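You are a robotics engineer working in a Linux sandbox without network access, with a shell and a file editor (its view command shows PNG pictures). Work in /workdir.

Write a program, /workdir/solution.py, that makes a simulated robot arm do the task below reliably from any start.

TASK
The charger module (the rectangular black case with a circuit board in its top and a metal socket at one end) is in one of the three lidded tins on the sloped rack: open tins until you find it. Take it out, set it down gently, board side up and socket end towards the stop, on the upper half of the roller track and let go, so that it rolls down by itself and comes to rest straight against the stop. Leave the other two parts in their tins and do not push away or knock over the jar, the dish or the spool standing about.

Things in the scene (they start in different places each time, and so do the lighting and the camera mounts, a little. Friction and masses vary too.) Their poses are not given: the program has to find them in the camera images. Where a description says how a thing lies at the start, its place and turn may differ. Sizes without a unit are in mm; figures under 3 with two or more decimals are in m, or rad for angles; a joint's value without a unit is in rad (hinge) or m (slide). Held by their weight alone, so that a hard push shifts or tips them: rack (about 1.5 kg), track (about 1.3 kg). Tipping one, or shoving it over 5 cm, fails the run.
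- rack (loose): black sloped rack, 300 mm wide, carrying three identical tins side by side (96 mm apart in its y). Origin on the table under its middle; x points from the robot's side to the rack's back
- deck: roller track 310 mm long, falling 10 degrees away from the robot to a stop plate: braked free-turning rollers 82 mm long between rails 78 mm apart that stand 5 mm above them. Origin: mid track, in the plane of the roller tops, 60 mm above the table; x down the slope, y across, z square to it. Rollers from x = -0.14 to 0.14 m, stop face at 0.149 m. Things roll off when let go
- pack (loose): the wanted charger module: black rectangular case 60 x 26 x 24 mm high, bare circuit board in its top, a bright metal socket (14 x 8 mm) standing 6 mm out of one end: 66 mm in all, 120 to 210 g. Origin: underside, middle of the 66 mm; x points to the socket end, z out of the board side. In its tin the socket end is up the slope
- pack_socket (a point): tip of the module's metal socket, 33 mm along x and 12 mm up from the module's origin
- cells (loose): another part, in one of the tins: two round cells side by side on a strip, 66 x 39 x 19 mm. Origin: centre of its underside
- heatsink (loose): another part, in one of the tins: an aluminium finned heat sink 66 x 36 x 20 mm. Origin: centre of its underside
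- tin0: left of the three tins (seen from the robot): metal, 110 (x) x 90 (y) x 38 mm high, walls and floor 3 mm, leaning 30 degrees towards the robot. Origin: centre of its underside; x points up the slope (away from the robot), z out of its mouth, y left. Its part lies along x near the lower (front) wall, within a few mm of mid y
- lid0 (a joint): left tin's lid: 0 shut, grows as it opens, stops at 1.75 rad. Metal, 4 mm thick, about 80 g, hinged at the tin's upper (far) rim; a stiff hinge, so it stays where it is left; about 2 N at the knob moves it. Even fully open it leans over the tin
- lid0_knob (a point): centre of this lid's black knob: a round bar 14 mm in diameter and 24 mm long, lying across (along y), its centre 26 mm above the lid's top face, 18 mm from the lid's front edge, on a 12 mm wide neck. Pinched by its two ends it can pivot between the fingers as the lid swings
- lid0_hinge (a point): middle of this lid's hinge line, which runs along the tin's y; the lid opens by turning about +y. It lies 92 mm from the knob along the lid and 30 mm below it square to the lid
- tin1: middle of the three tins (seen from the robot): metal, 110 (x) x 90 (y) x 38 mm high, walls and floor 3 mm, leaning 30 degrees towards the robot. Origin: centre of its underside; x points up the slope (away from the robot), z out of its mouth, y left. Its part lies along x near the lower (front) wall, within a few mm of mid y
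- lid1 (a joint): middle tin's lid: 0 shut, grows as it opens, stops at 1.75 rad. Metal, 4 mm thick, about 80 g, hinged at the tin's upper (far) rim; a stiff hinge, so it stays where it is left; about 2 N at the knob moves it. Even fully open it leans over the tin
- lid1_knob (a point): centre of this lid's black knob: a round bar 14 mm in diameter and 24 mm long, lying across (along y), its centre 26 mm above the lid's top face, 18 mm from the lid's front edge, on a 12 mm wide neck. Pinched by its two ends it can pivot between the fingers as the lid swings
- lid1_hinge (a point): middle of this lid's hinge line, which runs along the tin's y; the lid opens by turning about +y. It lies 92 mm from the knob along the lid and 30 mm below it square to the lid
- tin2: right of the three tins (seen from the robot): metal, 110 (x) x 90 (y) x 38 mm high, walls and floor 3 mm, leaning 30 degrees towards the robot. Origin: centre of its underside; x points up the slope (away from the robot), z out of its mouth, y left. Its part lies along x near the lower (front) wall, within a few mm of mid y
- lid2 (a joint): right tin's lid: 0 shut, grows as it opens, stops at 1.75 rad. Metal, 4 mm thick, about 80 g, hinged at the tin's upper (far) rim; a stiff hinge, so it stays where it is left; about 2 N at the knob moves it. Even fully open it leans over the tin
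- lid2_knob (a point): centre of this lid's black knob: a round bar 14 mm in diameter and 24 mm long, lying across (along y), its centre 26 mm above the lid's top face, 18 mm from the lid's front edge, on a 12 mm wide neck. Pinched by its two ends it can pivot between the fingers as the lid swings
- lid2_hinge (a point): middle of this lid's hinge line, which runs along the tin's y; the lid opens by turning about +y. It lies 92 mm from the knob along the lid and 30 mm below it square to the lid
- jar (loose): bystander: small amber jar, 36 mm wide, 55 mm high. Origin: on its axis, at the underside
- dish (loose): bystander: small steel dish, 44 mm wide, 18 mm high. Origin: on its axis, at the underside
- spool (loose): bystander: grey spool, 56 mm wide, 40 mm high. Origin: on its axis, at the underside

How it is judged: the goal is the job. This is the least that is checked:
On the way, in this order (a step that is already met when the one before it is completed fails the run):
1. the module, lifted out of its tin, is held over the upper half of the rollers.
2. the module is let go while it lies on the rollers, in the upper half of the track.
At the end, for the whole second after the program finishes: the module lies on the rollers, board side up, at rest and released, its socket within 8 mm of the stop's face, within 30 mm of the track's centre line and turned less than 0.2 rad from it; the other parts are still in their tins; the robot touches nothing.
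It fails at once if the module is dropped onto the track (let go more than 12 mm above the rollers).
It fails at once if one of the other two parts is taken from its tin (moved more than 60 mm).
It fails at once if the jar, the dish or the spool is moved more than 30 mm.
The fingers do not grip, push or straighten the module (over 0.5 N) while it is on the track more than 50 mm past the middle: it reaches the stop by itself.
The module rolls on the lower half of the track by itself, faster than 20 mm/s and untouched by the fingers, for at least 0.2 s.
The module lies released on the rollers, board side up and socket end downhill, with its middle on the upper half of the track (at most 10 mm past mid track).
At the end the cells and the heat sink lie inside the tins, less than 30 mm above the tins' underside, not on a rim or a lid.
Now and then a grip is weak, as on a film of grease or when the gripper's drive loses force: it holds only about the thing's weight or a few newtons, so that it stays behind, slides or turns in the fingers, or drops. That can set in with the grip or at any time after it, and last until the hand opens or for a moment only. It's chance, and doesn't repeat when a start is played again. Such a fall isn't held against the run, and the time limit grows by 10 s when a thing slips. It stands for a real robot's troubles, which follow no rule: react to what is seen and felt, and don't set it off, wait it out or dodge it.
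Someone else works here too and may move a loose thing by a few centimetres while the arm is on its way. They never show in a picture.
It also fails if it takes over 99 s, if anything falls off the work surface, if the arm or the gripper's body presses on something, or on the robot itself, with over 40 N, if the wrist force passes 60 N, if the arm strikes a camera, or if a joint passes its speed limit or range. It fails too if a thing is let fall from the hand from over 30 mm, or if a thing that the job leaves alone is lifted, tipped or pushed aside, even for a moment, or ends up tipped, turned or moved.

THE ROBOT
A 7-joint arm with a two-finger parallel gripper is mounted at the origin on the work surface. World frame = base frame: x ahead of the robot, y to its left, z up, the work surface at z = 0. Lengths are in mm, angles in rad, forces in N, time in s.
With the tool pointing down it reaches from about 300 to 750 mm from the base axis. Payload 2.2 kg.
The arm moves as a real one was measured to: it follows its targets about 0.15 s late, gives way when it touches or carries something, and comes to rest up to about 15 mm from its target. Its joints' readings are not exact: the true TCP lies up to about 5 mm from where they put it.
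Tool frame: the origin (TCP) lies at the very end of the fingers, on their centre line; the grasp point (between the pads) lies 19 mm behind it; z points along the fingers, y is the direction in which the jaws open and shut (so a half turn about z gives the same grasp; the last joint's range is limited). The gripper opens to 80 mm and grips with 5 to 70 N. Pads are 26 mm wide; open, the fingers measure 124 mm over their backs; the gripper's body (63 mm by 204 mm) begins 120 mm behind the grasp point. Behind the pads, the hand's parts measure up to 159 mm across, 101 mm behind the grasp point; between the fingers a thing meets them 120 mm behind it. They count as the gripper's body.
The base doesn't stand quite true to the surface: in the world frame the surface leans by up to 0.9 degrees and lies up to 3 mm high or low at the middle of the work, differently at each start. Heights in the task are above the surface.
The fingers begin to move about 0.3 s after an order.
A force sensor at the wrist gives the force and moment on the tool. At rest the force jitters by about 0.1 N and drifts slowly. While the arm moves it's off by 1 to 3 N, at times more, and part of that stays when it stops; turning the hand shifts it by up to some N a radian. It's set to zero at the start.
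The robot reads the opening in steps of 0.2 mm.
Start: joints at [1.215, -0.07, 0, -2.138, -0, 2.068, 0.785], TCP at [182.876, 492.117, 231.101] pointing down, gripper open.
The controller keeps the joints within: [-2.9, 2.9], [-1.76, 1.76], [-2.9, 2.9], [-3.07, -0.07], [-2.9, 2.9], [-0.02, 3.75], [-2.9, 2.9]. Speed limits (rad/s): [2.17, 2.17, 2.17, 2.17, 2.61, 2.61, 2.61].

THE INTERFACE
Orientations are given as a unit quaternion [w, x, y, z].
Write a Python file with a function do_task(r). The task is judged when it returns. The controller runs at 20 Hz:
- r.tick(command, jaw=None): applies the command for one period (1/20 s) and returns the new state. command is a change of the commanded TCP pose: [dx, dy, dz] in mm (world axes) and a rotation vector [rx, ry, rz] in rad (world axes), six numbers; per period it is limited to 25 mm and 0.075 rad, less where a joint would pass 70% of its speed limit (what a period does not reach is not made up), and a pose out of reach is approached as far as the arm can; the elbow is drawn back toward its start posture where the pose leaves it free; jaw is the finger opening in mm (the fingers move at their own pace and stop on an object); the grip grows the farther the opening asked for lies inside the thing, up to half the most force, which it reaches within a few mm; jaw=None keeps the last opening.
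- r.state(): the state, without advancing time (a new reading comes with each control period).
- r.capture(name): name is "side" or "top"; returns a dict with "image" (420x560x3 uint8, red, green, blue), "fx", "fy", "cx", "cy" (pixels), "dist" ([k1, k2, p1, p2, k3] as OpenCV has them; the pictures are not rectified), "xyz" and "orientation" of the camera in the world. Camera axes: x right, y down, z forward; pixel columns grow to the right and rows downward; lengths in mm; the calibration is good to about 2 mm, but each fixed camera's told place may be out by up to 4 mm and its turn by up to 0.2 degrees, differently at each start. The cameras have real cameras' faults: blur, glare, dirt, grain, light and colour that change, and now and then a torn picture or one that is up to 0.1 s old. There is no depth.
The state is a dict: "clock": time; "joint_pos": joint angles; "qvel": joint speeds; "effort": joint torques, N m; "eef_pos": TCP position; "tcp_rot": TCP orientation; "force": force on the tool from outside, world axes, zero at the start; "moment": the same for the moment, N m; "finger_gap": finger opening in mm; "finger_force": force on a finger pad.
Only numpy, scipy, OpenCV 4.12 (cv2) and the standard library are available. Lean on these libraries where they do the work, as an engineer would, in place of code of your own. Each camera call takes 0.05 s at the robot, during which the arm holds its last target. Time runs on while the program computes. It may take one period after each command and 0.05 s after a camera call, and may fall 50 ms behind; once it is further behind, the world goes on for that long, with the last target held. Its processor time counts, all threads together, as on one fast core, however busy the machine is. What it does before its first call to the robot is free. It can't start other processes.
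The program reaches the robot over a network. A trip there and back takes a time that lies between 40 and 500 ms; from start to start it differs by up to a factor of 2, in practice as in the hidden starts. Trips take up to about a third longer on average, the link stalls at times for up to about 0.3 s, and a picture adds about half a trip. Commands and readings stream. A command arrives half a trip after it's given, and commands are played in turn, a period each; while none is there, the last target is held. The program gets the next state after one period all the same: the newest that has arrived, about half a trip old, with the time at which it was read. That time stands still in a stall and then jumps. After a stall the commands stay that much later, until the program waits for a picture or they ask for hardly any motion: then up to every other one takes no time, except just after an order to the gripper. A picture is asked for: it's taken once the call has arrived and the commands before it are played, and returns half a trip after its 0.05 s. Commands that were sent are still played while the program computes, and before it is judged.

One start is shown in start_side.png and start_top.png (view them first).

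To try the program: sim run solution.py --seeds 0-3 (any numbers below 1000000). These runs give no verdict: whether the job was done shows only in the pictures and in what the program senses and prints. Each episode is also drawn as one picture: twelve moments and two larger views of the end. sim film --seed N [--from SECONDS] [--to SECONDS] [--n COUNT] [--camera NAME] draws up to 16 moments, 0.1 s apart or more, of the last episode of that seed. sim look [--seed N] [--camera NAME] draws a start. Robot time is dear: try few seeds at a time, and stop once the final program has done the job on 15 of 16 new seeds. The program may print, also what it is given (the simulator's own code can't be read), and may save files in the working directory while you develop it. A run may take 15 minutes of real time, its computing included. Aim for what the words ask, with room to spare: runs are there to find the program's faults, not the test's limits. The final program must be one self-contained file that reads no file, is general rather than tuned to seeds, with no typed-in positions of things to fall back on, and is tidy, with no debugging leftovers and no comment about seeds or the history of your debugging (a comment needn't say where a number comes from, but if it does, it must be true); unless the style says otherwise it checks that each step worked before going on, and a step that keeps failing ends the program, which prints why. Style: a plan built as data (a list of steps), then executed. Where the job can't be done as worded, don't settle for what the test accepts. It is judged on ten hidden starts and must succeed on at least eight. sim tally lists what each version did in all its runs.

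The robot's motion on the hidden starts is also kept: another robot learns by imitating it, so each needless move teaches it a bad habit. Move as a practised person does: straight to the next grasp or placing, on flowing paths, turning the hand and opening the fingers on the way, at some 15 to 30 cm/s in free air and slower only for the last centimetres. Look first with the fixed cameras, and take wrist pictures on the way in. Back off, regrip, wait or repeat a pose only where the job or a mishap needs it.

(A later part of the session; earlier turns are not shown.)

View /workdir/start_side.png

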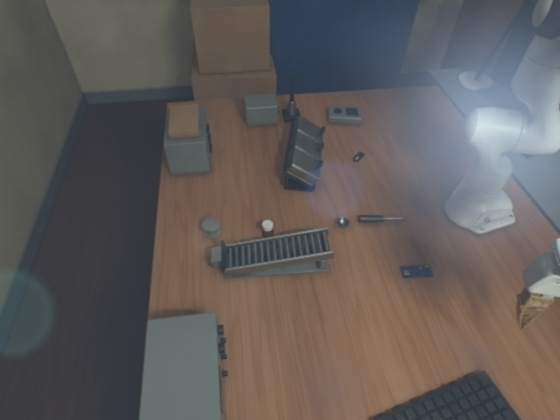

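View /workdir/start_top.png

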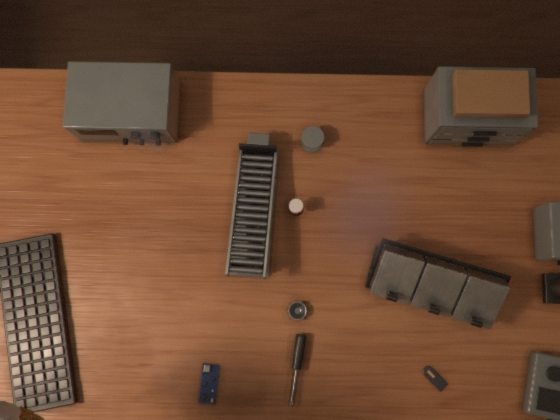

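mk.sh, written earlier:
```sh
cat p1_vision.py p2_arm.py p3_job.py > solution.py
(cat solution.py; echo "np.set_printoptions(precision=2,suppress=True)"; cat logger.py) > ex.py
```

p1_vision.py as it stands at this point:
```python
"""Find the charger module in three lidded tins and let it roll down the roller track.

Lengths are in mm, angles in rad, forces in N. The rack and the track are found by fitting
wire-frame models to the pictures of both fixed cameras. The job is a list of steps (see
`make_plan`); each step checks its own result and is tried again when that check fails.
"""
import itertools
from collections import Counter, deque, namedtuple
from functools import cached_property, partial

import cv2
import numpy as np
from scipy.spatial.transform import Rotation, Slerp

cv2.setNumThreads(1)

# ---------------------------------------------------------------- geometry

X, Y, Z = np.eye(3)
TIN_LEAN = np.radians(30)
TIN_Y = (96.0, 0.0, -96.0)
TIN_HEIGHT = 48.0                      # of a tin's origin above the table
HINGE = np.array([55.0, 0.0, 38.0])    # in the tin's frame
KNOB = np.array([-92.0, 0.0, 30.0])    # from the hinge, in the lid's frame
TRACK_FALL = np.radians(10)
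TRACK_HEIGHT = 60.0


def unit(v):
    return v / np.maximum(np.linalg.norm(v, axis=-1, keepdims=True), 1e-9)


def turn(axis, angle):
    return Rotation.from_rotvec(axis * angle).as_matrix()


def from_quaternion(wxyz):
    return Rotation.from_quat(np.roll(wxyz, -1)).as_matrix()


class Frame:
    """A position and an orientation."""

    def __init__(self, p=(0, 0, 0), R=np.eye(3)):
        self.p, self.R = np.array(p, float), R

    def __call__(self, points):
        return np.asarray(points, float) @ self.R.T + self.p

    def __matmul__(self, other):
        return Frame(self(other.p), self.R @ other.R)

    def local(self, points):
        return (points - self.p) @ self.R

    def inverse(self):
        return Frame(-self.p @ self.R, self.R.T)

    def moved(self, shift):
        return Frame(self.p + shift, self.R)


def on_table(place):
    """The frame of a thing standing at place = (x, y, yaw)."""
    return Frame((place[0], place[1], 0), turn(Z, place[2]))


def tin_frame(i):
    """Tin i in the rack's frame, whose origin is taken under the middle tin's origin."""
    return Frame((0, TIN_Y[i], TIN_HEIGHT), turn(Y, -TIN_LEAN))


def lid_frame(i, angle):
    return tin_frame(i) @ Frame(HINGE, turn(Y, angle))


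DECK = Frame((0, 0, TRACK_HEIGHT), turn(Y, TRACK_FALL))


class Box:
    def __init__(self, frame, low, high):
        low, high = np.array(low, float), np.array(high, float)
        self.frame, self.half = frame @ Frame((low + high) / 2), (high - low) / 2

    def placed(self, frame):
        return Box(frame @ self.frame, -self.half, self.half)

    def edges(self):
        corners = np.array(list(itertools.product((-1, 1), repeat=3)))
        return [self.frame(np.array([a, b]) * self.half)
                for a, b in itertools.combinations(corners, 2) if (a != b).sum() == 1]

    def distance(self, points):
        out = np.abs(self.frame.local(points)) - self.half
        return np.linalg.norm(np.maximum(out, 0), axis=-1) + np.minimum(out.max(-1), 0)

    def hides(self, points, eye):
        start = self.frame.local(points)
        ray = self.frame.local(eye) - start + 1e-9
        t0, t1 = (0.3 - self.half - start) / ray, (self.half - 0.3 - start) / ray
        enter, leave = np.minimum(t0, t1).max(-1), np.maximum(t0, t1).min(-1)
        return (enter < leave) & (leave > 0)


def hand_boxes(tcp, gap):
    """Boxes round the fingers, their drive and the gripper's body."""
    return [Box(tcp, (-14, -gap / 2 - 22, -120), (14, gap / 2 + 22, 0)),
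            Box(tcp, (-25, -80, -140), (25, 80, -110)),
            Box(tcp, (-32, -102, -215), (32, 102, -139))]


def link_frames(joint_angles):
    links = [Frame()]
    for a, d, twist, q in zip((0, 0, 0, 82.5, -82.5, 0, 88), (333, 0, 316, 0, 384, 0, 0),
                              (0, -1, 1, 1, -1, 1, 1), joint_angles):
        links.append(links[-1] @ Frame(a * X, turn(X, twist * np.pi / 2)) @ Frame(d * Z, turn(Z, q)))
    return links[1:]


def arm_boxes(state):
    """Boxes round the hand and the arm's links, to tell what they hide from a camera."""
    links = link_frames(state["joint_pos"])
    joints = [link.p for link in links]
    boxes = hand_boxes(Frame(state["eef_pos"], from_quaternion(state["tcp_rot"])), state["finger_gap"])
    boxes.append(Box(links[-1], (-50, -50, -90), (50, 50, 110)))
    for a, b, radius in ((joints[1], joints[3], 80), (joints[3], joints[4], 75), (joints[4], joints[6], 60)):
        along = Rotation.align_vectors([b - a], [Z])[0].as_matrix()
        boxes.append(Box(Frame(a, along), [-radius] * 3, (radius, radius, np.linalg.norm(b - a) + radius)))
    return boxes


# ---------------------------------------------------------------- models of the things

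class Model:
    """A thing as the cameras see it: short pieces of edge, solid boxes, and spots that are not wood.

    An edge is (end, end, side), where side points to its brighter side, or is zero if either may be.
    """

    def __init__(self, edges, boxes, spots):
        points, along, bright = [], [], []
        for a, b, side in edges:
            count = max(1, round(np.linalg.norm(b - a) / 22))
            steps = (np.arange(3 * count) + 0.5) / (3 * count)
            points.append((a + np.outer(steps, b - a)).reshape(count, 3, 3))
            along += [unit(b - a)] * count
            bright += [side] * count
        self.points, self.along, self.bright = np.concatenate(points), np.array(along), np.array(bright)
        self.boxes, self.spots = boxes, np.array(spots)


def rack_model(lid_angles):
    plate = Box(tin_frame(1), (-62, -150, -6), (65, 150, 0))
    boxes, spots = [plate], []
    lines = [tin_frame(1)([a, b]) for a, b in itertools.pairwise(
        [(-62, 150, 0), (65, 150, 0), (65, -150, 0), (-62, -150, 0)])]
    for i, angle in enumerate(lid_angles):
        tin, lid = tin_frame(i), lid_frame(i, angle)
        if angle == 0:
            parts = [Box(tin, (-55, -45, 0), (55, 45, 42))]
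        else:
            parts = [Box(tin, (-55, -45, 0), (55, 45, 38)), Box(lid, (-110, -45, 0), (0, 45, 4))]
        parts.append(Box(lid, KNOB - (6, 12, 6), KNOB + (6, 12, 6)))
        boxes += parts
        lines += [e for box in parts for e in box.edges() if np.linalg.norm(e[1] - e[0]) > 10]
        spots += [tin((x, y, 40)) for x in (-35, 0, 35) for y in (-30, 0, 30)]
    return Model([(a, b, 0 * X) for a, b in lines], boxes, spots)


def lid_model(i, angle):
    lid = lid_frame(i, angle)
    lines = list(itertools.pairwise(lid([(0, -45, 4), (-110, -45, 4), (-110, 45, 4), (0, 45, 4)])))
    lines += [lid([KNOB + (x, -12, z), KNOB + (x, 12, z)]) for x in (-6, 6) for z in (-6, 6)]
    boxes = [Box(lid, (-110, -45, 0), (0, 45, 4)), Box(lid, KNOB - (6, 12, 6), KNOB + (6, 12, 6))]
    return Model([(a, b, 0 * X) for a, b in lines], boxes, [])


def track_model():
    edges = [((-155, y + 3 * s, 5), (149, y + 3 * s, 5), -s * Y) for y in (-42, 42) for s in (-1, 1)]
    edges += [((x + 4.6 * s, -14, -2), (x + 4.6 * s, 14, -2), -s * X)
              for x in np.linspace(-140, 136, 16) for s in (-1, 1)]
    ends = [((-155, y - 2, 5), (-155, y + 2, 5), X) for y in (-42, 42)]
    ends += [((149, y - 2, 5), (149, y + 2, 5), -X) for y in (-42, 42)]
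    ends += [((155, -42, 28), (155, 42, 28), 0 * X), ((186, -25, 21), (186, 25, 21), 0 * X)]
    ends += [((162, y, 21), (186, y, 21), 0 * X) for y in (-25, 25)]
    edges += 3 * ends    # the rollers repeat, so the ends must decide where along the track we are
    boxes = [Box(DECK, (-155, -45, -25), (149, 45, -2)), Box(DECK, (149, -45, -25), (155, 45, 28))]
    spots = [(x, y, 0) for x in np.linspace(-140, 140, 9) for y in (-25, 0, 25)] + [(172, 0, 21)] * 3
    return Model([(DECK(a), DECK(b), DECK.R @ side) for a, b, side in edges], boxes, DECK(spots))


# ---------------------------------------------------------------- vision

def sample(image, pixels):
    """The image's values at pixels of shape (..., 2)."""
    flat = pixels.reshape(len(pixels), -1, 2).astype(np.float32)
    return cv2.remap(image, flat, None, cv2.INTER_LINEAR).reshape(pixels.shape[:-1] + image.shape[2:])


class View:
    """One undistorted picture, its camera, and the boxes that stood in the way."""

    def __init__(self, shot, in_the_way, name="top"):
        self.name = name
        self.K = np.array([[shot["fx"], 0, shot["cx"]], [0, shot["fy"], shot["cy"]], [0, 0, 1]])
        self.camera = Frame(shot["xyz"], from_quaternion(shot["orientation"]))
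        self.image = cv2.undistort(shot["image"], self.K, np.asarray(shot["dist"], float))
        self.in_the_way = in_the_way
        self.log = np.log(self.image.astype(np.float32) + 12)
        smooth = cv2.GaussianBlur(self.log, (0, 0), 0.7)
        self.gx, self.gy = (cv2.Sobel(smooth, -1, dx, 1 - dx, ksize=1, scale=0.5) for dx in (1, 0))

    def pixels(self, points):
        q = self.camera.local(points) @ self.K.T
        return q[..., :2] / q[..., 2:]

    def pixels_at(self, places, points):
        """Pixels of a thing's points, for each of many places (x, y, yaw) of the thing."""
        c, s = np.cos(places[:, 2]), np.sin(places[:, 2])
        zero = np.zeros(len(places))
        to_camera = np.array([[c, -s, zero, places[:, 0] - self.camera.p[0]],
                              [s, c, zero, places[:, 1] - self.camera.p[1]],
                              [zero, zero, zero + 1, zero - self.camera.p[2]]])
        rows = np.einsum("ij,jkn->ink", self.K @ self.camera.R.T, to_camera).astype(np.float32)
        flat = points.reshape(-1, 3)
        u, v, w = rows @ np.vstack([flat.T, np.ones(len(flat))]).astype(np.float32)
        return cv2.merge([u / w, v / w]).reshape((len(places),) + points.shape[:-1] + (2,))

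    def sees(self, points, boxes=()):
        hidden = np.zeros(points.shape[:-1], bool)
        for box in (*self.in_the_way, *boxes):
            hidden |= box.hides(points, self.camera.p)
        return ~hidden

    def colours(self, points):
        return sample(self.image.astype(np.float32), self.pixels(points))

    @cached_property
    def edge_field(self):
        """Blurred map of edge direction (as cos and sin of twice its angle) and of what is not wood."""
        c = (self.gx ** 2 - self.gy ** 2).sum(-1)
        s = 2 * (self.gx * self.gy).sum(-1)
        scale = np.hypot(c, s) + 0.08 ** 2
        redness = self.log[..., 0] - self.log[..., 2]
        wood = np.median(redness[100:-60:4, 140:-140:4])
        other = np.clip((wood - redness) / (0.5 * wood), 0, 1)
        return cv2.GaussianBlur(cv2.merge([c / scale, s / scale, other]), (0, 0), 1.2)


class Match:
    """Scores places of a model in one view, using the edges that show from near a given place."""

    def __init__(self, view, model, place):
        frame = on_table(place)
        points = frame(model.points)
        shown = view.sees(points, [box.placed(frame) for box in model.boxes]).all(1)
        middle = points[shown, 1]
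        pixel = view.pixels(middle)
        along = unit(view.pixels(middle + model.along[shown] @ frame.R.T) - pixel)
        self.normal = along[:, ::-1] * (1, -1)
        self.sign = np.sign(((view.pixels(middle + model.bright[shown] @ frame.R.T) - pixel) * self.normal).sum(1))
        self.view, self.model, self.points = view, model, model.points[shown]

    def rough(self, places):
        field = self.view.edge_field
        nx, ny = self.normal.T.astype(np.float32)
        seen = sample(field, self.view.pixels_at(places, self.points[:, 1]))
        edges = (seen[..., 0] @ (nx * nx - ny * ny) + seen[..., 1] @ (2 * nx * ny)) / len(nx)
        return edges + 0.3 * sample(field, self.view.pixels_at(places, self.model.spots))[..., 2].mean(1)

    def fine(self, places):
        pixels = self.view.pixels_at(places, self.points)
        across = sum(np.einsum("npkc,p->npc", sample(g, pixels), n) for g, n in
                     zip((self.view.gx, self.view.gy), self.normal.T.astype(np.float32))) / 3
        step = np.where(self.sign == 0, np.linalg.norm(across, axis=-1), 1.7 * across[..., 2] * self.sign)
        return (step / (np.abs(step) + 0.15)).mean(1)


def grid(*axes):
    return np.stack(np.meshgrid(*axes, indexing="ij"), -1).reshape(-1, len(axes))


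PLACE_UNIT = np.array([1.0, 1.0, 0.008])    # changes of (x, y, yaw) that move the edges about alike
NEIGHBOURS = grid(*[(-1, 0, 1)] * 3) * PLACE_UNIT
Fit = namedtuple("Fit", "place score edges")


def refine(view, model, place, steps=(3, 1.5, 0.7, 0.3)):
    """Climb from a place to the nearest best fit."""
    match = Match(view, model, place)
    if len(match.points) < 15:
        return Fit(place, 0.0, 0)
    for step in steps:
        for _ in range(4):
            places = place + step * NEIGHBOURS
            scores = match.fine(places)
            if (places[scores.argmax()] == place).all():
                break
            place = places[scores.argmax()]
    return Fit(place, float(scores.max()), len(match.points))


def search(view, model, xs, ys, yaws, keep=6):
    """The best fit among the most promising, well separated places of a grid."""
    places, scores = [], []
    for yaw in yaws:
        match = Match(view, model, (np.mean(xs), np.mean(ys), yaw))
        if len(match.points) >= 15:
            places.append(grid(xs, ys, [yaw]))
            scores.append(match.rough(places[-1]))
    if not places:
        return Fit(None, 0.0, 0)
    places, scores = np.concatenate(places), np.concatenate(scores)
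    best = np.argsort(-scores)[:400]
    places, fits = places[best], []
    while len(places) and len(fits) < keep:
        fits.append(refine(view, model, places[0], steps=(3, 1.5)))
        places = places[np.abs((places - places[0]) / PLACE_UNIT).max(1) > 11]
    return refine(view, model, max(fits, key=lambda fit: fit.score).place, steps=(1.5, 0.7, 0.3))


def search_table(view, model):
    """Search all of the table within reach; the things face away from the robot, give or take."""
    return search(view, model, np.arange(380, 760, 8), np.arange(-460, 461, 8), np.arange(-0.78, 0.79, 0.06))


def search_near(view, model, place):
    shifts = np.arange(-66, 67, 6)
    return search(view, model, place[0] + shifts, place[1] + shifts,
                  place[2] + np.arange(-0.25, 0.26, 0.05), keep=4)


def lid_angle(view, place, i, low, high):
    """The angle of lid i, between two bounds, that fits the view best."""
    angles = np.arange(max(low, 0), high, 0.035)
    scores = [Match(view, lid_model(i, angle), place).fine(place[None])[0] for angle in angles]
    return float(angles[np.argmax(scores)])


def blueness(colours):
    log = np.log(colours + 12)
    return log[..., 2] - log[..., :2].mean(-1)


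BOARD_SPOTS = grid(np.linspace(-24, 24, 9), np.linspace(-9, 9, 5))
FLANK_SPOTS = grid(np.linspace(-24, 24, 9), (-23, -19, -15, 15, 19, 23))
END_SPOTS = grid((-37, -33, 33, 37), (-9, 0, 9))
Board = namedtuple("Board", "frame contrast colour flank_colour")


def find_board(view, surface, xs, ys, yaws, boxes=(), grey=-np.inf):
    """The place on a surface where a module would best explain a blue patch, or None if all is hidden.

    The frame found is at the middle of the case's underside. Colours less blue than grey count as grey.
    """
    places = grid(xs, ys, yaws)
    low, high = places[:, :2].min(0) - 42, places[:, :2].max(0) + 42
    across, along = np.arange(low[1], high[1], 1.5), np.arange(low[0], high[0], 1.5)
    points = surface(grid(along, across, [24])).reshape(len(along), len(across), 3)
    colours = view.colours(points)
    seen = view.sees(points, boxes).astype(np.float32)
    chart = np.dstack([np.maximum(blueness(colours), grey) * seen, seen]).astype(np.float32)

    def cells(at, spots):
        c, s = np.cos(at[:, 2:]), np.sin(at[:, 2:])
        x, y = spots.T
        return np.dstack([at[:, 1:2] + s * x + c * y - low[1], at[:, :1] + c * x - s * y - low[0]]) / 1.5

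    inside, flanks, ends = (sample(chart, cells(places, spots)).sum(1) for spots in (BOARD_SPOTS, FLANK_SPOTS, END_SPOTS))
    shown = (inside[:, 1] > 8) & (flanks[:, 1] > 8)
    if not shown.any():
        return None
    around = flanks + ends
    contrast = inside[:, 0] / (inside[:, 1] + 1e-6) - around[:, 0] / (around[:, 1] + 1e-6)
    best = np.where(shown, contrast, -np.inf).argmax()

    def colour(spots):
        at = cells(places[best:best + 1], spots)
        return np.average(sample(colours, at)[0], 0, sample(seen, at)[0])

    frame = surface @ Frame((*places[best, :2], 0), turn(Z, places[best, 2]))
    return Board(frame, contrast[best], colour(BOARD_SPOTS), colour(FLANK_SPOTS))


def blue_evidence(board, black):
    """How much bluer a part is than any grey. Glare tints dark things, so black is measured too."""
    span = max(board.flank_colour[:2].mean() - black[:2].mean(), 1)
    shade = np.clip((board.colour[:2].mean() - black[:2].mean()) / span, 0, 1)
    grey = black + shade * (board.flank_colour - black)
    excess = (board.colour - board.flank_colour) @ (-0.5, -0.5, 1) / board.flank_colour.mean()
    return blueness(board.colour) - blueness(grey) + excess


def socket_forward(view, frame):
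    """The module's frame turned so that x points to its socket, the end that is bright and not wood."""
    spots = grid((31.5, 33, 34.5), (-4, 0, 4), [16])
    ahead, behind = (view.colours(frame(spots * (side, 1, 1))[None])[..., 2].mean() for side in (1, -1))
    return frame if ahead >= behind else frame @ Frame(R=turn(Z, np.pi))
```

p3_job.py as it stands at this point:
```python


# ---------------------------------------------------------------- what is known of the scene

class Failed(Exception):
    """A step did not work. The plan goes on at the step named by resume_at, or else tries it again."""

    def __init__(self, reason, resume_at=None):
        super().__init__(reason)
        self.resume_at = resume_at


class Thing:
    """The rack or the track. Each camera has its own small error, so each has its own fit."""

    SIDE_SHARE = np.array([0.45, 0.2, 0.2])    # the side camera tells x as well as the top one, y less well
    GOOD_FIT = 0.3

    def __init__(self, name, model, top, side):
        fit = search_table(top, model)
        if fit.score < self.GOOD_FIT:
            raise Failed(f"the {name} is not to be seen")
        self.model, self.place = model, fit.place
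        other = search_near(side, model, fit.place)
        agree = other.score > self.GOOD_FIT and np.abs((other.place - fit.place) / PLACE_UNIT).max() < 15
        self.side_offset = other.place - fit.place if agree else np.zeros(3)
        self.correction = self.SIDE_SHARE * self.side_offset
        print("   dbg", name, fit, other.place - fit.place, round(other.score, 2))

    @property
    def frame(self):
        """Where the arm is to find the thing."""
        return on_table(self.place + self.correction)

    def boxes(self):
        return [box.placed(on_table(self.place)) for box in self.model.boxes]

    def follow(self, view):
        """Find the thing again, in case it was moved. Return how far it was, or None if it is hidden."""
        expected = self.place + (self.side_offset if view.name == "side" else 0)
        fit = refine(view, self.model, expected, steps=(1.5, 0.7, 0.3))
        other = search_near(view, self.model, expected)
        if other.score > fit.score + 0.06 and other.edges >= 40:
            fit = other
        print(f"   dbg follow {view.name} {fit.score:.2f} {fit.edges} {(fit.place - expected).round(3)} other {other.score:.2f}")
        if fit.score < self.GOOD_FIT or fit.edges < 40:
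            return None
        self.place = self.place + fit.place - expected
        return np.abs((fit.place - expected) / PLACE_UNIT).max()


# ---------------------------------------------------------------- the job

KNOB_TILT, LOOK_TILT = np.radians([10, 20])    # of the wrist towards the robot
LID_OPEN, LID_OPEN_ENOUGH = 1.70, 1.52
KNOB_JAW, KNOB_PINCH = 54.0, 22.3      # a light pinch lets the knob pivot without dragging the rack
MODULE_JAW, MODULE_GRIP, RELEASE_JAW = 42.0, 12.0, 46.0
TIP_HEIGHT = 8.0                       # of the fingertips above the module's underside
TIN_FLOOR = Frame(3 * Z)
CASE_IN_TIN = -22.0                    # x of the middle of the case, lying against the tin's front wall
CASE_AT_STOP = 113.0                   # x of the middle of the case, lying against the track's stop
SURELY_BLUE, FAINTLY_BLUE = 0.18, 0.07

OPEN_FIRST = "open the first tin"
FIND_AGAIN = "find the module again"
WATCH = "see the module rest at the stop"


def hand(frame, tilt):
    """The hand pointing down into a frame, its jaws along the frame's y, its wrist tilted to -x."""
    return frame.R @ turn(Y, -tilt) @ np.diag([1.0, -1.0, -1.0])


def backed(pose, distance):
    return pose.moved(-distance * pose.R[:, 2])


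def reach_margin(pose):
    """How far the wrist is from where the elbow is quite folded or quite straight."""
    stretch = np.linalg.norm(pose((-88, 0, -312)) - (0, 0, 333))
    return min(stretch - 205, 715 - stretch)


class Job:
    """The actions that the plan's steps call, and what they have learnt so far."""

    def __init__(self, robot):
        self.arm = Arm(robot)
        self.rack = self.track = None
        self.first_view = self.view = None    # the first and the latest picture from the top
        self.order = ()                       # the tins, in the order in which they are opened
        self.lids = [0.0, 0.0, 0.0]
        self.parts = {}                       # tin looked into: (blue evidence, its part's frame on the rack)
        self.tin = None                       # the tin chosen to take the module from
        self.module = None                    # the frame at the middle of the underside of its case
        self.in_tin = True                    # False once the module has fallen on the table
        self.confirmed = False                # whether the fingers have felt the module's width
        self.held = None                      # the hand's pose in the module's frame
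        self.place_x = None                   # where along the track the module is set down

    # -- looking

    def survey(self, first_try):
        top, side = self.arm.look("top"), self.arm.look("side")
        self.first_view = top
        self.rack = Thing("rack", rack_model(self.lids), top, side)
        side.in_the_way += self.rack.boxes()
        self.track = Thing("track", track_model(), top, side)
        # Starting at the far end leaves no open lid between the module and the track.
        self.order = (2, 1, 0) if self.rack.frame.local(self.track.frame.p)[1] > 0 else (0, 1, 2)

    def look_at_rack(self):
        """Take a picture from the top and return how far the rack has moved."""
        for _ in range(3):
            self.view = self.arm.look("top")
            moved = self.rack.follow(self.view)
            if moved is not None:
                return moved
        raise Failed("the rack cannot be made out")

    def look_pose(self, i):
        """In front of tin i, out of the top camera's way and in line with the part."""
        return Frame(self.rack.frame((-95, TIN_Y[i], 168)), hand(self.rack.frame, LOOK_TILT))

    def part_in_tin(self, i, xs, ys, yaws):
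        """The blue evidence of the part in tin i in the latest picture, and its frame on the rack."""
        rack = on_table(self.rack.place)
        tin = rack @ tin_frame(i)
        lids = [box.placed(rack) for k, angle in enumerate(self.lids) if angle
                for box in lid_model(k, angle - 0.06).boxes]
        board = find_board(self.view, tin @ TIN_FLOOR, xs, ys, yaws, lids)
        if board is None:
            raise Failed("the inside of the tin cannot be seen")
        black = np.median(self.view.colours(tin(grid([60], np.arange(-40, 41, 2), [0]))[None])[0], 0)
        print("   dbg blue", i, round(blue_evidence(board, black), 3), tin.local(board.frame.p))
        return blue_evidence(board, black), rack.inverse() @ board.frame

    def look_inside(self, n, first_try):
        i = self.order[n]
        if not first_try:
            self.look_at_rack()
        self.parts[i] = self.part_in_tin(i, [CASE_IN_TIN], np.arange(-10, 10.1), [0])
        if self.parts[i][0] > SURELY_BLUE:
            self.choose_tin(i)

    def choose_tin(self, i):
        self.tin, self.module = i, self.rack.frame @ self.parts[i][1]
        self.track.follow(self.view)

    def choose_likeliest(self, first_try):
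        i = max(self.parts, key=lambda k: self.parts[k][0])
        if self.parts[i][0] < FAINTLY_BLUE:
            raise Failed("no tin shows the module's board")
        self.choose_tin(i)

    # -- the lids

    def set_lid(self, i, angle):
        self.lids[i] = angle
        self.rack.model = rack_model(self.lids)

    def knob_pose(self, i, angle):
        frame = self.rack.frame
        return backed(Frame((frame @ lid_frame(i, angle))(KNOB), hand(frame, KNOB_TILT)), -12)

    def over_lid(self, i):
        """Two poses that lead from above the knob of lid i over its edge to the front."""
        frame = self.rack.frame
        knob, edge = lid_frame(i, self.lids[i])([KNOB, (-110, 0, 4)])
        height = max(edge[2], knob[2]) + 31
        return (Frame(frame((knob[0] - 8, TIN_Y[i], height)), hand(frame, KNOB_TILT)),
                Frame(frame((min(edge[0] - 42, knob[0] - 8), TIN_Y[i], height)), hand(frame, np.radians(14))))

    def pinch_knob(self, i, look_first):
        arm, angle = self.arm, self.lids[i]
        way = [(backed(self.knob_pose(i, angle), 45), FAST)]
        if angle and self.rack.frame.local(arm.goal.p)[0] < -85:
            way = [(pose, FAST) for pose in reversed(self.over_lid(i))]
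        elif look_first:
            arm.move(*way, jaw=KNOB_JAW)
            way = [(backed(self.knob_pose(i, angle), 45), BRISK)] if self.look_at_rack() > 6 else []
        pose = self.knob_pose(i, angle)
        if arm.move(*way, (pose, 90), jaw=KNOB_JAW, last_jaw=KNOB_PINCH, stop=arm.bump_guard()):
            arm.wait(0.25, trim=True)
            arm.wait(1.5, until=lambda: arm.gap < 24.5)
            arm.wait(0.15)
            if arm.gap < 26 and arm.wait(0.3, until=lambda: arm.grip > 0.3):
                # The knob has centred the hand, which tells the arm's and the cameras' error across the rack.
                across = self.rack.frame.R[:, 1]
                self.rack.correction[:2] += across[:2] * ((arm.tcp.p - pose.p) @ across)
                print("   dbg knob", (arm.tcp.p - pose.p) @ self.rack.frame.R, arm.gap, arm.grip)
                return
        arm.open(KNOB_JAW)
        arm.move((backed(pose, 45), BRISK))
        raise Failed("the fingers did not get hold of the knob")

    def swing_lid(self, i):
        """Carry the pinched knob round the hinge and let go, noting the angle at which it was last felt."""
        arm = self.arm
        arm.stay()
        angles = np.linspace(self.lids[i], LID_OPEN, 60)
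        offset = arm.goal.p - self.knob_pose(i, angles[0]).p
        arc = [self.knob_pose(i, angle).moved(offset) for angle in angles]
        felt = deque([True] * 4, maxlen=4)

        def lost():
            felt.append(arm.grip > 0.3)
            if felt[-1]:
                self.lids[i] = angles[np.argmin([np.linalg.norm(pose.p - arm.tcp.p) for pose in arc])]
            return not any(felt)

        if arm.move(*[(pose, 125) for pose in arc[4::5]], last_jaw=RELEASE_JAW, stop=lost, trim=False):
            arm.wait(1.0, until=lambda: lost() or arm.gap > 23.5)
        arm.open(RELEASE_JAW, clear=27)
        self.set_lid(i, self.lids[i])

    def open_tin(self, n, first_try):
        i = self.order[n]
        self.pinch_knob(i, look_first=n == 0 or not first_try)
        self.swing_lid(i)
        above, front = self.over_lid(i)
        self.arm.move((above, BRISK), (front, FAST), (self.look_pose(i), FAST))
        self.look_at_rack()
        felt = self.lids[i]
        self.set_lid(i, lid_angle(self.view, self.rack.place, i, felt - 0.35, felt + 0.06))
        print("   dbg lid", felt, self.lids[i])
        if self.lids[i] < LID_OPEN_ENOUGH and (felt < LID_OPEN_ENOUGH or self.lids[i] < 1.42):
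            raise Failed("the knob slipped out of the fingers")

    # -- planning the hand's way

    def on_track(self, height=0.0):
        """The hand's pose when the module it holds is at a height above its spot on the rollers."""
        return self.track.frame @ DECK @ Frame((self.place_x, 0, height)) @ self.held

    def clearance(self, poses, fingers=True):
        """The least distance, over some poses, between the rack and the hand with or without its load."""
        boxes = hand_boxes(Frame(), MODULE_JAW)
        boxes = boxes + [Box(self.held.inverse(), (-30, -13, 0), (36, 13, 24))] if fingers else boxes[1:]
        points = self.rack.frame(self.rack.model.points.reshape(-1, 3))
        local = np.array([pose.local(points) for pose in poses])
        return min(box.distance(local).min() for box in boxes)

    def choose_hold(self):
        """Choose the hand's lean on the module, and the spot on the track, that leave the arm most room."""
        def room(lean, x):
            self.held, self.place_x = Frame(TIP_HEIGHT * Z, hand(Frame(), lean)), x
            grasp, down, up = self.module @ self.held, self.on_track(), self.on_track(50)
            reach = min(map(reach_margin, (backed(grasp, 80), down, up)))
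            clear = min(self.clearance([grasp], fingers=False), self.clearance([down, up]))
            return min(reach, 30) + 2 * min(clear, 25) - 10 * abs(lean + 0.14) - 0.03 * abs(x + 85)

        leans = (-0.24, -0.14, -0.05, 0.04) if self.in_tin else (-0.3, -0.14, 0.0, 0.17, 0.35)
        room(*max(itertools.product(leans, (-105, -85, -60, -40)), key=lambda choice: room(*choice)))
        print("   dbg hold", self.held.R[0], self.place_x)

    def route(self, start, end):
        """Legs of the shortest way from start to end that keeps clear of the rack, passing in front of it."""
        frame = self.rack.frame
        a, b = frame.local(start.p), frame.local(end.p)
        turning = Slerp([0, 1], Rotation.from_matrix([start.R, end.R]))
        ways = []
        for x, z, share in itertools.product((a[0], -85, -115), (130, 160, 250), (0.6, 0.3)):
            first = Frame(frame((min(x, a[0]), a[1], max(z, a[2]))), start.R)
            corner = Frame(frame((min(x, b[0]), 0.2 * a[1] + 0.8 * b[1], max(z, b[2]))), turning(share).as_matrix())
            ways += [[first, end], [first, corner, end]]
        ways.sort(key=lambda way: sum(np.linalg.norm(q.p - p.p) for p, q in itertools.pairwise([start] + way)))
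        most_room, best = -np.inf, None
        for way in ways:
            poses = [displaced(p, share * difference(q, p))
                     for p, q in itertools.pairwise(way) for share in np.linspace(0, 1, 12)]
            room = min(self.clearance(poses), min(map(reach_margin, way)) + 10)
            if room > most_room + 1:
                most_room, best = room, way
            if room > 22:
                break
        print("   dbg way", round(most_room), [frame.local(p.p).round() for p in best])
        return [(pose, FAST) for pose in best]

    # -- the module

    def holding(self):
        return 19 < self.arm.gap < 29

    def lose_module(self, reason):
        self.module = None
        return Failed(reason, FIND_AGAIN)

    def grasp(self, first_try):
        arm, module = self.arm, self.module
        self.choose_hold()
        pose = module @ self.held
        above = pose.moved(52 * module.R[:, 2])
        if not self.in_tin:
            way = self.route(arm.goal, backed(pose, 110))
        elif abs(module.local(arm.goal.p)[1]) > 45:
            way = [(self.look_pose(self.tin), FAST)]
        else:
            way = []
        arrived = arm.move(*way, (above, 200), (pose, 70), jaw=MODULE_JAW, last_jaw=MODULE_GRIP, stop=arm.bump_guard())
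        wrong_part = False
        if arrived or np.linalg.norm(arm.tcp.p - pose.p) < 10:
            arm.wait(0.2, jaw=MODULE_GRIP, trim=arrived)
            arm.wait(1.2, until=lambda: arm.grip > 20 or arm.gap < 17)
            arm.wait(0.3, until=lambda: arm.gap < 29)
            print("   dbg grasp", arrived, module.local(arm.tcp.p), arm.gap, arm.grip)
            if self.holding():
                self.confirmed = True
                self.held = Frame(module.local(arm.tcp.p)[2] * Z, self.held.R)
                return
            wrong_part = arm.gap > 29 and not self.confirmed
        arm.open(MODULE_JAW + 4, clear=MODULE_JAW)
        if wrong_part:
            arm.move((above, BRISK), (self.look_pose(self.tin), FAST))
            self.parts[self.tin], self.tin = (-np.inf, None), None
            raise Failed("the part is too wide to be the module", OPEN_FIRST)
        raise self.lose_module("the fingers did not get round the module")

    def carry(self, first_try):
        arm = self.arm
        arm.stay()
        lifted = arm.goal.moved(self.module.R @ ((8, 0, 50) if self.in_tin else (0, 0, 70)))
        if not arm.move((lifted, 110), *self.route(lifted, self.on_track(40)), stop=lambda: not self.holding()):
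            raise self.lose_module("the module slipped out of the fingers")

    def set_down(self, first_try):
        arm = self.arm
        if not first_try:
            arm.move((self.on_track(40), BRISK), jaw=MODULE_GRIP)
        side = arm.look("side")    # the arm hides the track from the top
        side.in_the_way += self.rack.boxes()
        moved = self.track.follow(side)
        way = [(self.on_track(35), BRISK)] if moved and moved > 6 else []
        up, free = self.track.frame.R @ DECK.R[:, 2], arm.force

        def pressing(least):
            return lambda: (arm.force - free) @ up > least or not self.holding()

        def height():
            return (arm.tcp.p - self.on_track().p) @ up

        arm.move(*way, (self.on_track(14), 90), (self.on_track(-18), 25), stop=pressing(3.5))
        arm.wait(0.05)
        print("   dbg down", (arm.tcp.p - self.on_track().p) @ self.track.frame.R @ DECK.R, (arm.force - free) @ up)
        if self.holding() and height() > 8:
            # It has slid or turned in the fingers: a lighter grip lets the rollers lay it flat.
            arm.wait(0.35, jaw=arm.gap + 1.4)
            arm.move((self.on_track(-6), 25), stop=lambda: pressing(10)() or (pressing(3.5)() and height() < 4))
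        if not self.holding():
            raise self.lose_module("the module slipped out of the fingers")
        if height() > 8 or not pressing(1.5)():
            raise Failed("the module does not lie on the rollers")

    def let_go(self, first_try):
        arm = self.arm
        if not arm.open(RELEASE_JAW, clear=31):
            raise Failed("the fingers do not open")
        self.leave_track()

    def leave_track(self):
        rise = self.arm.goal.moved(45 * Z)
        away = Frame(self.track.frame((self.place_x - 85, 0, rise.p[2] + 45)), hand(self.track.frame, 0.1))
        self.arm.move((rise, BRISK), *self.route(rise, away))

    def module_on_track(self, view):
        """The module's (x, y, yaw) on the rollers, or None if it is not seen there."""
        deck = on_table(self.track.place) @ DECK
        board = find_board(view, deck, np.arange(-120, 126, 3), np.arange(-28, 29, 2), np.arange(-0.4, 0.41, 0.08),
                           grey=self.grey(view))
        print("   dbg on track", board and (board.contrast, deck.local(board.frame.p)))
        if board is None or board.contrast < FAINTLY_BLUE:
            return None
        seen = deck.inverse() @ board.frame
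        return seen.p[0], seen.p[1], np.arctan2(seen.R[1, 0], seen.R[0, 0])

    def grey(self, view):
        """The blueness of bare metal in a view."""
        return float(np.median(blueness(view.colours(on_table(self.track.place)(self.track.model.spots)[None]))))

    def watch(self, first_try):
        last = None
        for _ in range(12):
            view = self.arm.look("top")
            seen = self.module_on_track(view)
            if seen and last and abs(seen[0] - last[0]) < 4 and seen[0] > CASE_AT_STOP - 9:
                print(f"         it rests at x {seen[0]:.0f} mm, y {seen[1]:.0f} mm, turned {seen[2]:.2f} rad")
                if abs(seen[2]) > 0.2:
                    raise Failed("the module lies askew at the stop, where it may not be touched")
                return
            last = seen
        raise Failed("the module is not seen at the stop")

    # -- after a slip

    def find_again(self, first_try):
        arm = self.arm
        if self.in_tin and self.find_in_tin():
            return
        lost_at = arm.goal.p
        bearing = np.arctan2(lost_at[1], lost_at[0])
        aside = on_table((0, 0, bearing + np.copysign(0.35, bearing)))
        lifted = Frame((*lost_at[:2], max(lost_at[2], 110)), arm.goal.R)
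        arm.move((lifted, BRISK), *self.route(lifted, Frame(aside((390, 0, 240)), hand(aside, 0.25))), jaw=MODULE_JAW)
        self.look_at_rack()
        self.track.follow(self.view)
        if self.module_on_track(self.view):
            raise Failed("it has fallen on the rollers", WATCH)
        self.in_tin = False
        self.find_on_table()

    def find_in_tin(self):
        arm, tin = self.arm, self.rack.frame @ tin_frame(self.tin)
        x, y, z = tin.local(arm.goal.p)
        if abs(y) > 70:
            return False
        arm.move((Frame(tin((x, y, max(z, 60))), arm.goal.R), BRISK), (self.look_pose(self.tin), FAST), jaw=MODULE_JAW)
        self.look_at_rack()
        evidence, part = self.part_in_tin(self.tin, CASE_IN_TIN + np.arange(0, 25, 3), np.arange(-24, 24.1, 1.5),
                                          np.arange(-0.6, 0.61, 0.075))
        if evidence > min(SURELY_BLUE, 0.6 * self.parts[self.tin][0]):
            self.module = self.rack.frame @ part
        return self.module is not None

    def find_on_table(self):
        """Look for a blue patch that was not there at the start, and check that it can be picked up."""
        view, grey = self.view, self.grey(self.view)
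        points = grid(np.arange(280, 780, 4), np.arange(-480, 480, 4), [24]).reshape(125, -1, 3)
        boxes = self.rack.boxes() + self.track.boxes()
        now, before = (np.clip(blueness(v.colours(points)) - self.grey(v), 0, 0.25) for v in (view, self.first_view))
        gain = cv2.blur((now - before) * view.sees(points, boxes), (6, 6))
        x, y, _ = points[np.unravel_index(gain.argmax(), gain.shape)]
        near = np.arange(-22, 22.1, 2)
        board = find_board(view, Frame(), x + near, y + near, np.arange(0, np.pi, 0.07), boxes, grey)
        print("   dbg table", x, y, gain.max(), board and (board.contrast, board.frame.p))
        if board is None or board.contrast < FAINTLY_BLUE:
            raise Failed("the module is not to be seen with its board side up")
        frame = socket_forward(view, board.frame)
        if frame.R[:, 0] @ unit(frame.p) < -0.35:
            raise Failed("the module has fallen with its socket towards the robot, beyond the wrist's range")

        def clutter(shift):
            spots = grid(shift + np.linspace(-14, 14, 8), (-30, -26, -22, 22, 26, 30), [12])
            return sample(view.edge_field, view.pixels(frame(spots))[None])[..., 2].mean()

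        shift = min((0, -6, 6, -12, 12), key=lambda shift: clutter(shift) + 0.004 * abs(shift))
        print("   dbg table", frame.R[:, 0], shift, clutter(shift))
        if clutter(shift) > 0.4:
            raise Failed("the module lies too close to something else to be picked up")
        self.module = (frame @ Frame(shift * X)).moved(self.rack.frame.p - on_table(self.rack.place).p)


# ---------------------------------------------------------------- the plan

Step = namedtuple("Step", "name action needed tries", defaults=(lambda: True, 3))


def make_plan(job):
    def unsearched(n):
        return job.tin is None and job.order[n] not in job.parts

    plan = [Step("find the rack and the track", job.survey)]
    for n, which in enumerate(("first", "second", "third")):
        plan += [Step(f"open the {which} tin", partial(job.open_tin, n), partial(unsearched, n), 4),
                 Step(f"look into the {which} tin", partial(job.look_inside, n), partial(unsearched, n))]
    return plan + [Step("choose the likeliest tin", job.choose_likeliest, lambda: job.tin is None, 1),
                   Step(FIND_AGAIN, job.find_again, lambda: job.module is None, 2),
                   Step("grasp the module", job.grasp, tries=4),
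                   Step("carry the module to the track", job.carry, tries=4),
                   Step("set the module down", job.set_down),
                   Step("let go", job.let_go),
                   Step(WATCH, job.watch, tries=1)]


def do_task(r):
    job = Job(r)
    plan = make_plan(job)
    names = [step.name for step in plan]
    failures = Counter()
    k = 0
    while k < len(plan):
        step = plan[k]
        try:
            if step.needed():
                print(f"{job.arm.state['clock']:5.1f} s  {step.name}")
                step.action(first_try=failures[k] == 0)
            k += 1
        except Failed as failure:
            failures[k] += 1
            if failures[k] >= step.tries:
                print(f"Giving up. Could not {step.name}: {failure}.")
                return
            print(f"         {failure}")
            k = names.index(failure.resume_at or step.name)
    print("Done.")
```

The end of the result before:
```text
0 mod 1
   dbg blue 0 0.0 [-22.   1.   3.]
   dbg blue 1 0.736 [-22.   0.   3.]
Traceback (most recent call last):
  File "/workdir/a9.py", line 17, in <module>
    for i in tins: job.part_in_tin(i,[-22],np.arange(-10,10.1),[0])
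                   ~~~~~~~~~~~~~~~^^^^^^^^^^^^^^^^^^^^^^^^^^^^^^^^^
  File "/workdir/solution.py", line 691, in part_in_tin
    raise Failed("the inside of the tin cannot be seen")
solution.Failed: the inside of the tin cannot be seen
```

```bash
cd /workdir; sed -i 's/shown = (inside\[:, 1\] > 8) & (flanks\[:, 1\] > 8)/shown = (inside[:, 1] > 4) \& (flanks[:, 1] > 4)/; s/np.linspace(-24, 24, 9)/np.linspace(-26, 26, 11)/' p1_vision.py; sed -i 's/angle - 0.06).boxes/angle - 0.04).boxes/' p3_job.py; sh mk.sh; OMP_NUM_THREADS=1 python3 a9.py
```

```text
0 mod 1
   dbg blue 0 0.031 [-22.  10.   3.]
   dbg blue 1 0.734 [-22.   0.   3.]
   dbg blue 2 0.057 [-22.  -1.   3.]
   dbg blue 1 1.279 [-4. -6.  3.]
-0.2231063621317456
1 mod 0
   dbg blue 0 0.26 [-22.   2.   3.]
   dbg blue 1 0.025 [-22.  10.   3.]
   dbg blue 2 0.031 [-22.   4.   3.]
   dbg blue 0 0.375 [-19.  15.   3.]
0.5646424733950348
2 mod 1
   dbg blue 0 0.01 [-22.   8.   3.]
   dbg blue 1 0.44 [-22.   5.   3.]
   dbg blue 2 0.13 [-22.  -5.   3.]
   dbg blue 1 0.492 [-7.   4.5  3. ]
-3.219215907718823e-16
3 mod 0
   dbg blue 0 0.635 [-22.  -1.   3.]
   dbg blue 1 -0.019 [-22.   8.   3.]
   dbg blue 2 -0.012 [-22.  10.   3.]
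   dbg blue 0 0.701 [-19.   -1.5   3. ]
-2.8904912400540574e-16
6 mod 1
   dbg blue 0 0.047 [-22.   8.   3.]
   dbg blue 1 0.619 [-22.   5.   3.]
   dbg blue 1 0.621 [-22.    4.5   3. ]
-3.4916918662780625e-16
7 mod 0
   dbg blue 0 0.74 [-22.  -1.   3.]
   dbg blue 1 0.001 [-22.   9.   3.]
   dbg blue 2 0.024 [-22.   5.   3.]
   dbg blue 0 0.756 [-19.   -1.5   3. ]
-3.3209748905700723e-16
8 mod 2
   dbg blue 0 -0.019 [-22.  10.   3.]
8 mod 2
   dbg blue 0 -0.033 [-22.  10.   3.]
   dbg blue 1 0.092 [-22.  -0.   3.]
9 mod 1
   dbg blue 0 -0.003 [-22. -10.   3.]
   dbg blue 1 0.714 [-22.   4.   3.]
   dbg blue 1 0.715 [-22.   3.   3.]
-3.3447683827640606e-16
10 mod 1
   dbg blue 1 0.522 [-22.   0.   3.]
   dbg blue 2 0.011 [-22.  10.   3.]
   dbg blue 1 0.587 [-7.  0.  3.]
-3.3611815735273477e-16
11 mod 0
   dbg blue 0 0.545 [-22.  -1.   3.]
   dbg blue 1 0.052 [-22.  10.   3.]
   dbg blue 2 0.001 [-22.  -7.   3.]
   dbg blue 0 0.586 [-19.  -0.   3.]
-3.300691510936035e-16
   dbg on track (np.float32(0.009861443), array([ 66., -20.,  -0.]))
None 0.10788824399999974
   dbg table 424 -12 0.0057166647 (np.float32(0.014816567), array([418., -24.,   0.]))
the module is not to be seen with its board side up
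0.256259708
   dbg on track (np.float32(0.031917237), array([102.,  28.,   0.]))
None 0.10680259200000108
   dbg table 496 56 0.24674585 (np.float32(0.30939412), array([498.,  54.,   0.]))
   dbg table [1.   0.07 0.  ] 0 0.03928345
0.25626034700000133
   dbg on track (np.float32(0.056954704), array([123.,  10.,  -0.]))
None 0.10860954400000011
   dbg table 456 -44 0.22129579 (np.float32(0.23955086), array([458., -44.,   0.]))
   dbg table [0.81 0.59 0.  ] 0 0.4903345
the module lies too close to something else to be picked up
0.26266920200000143
   dbg follow top 0.69 124 [0. 0. 0.] other 0.69
   dbg on track (np.float32(0.26678252), array([114.,  20.,   0.]))
(np.float64(114.0), np.float64(20.0), np.float64(4.5815901920795843e-17))
   dbg follow top 0.62 102 [-12.   21.3  -0. ] other 0.62
   dbg on track (np.float32(0.34002984), array([111.,  10.,  -0.]))
(np.float64(111.0), np.float64(9.999999999999972), np.float64(5.3631342033016815e-17))
```

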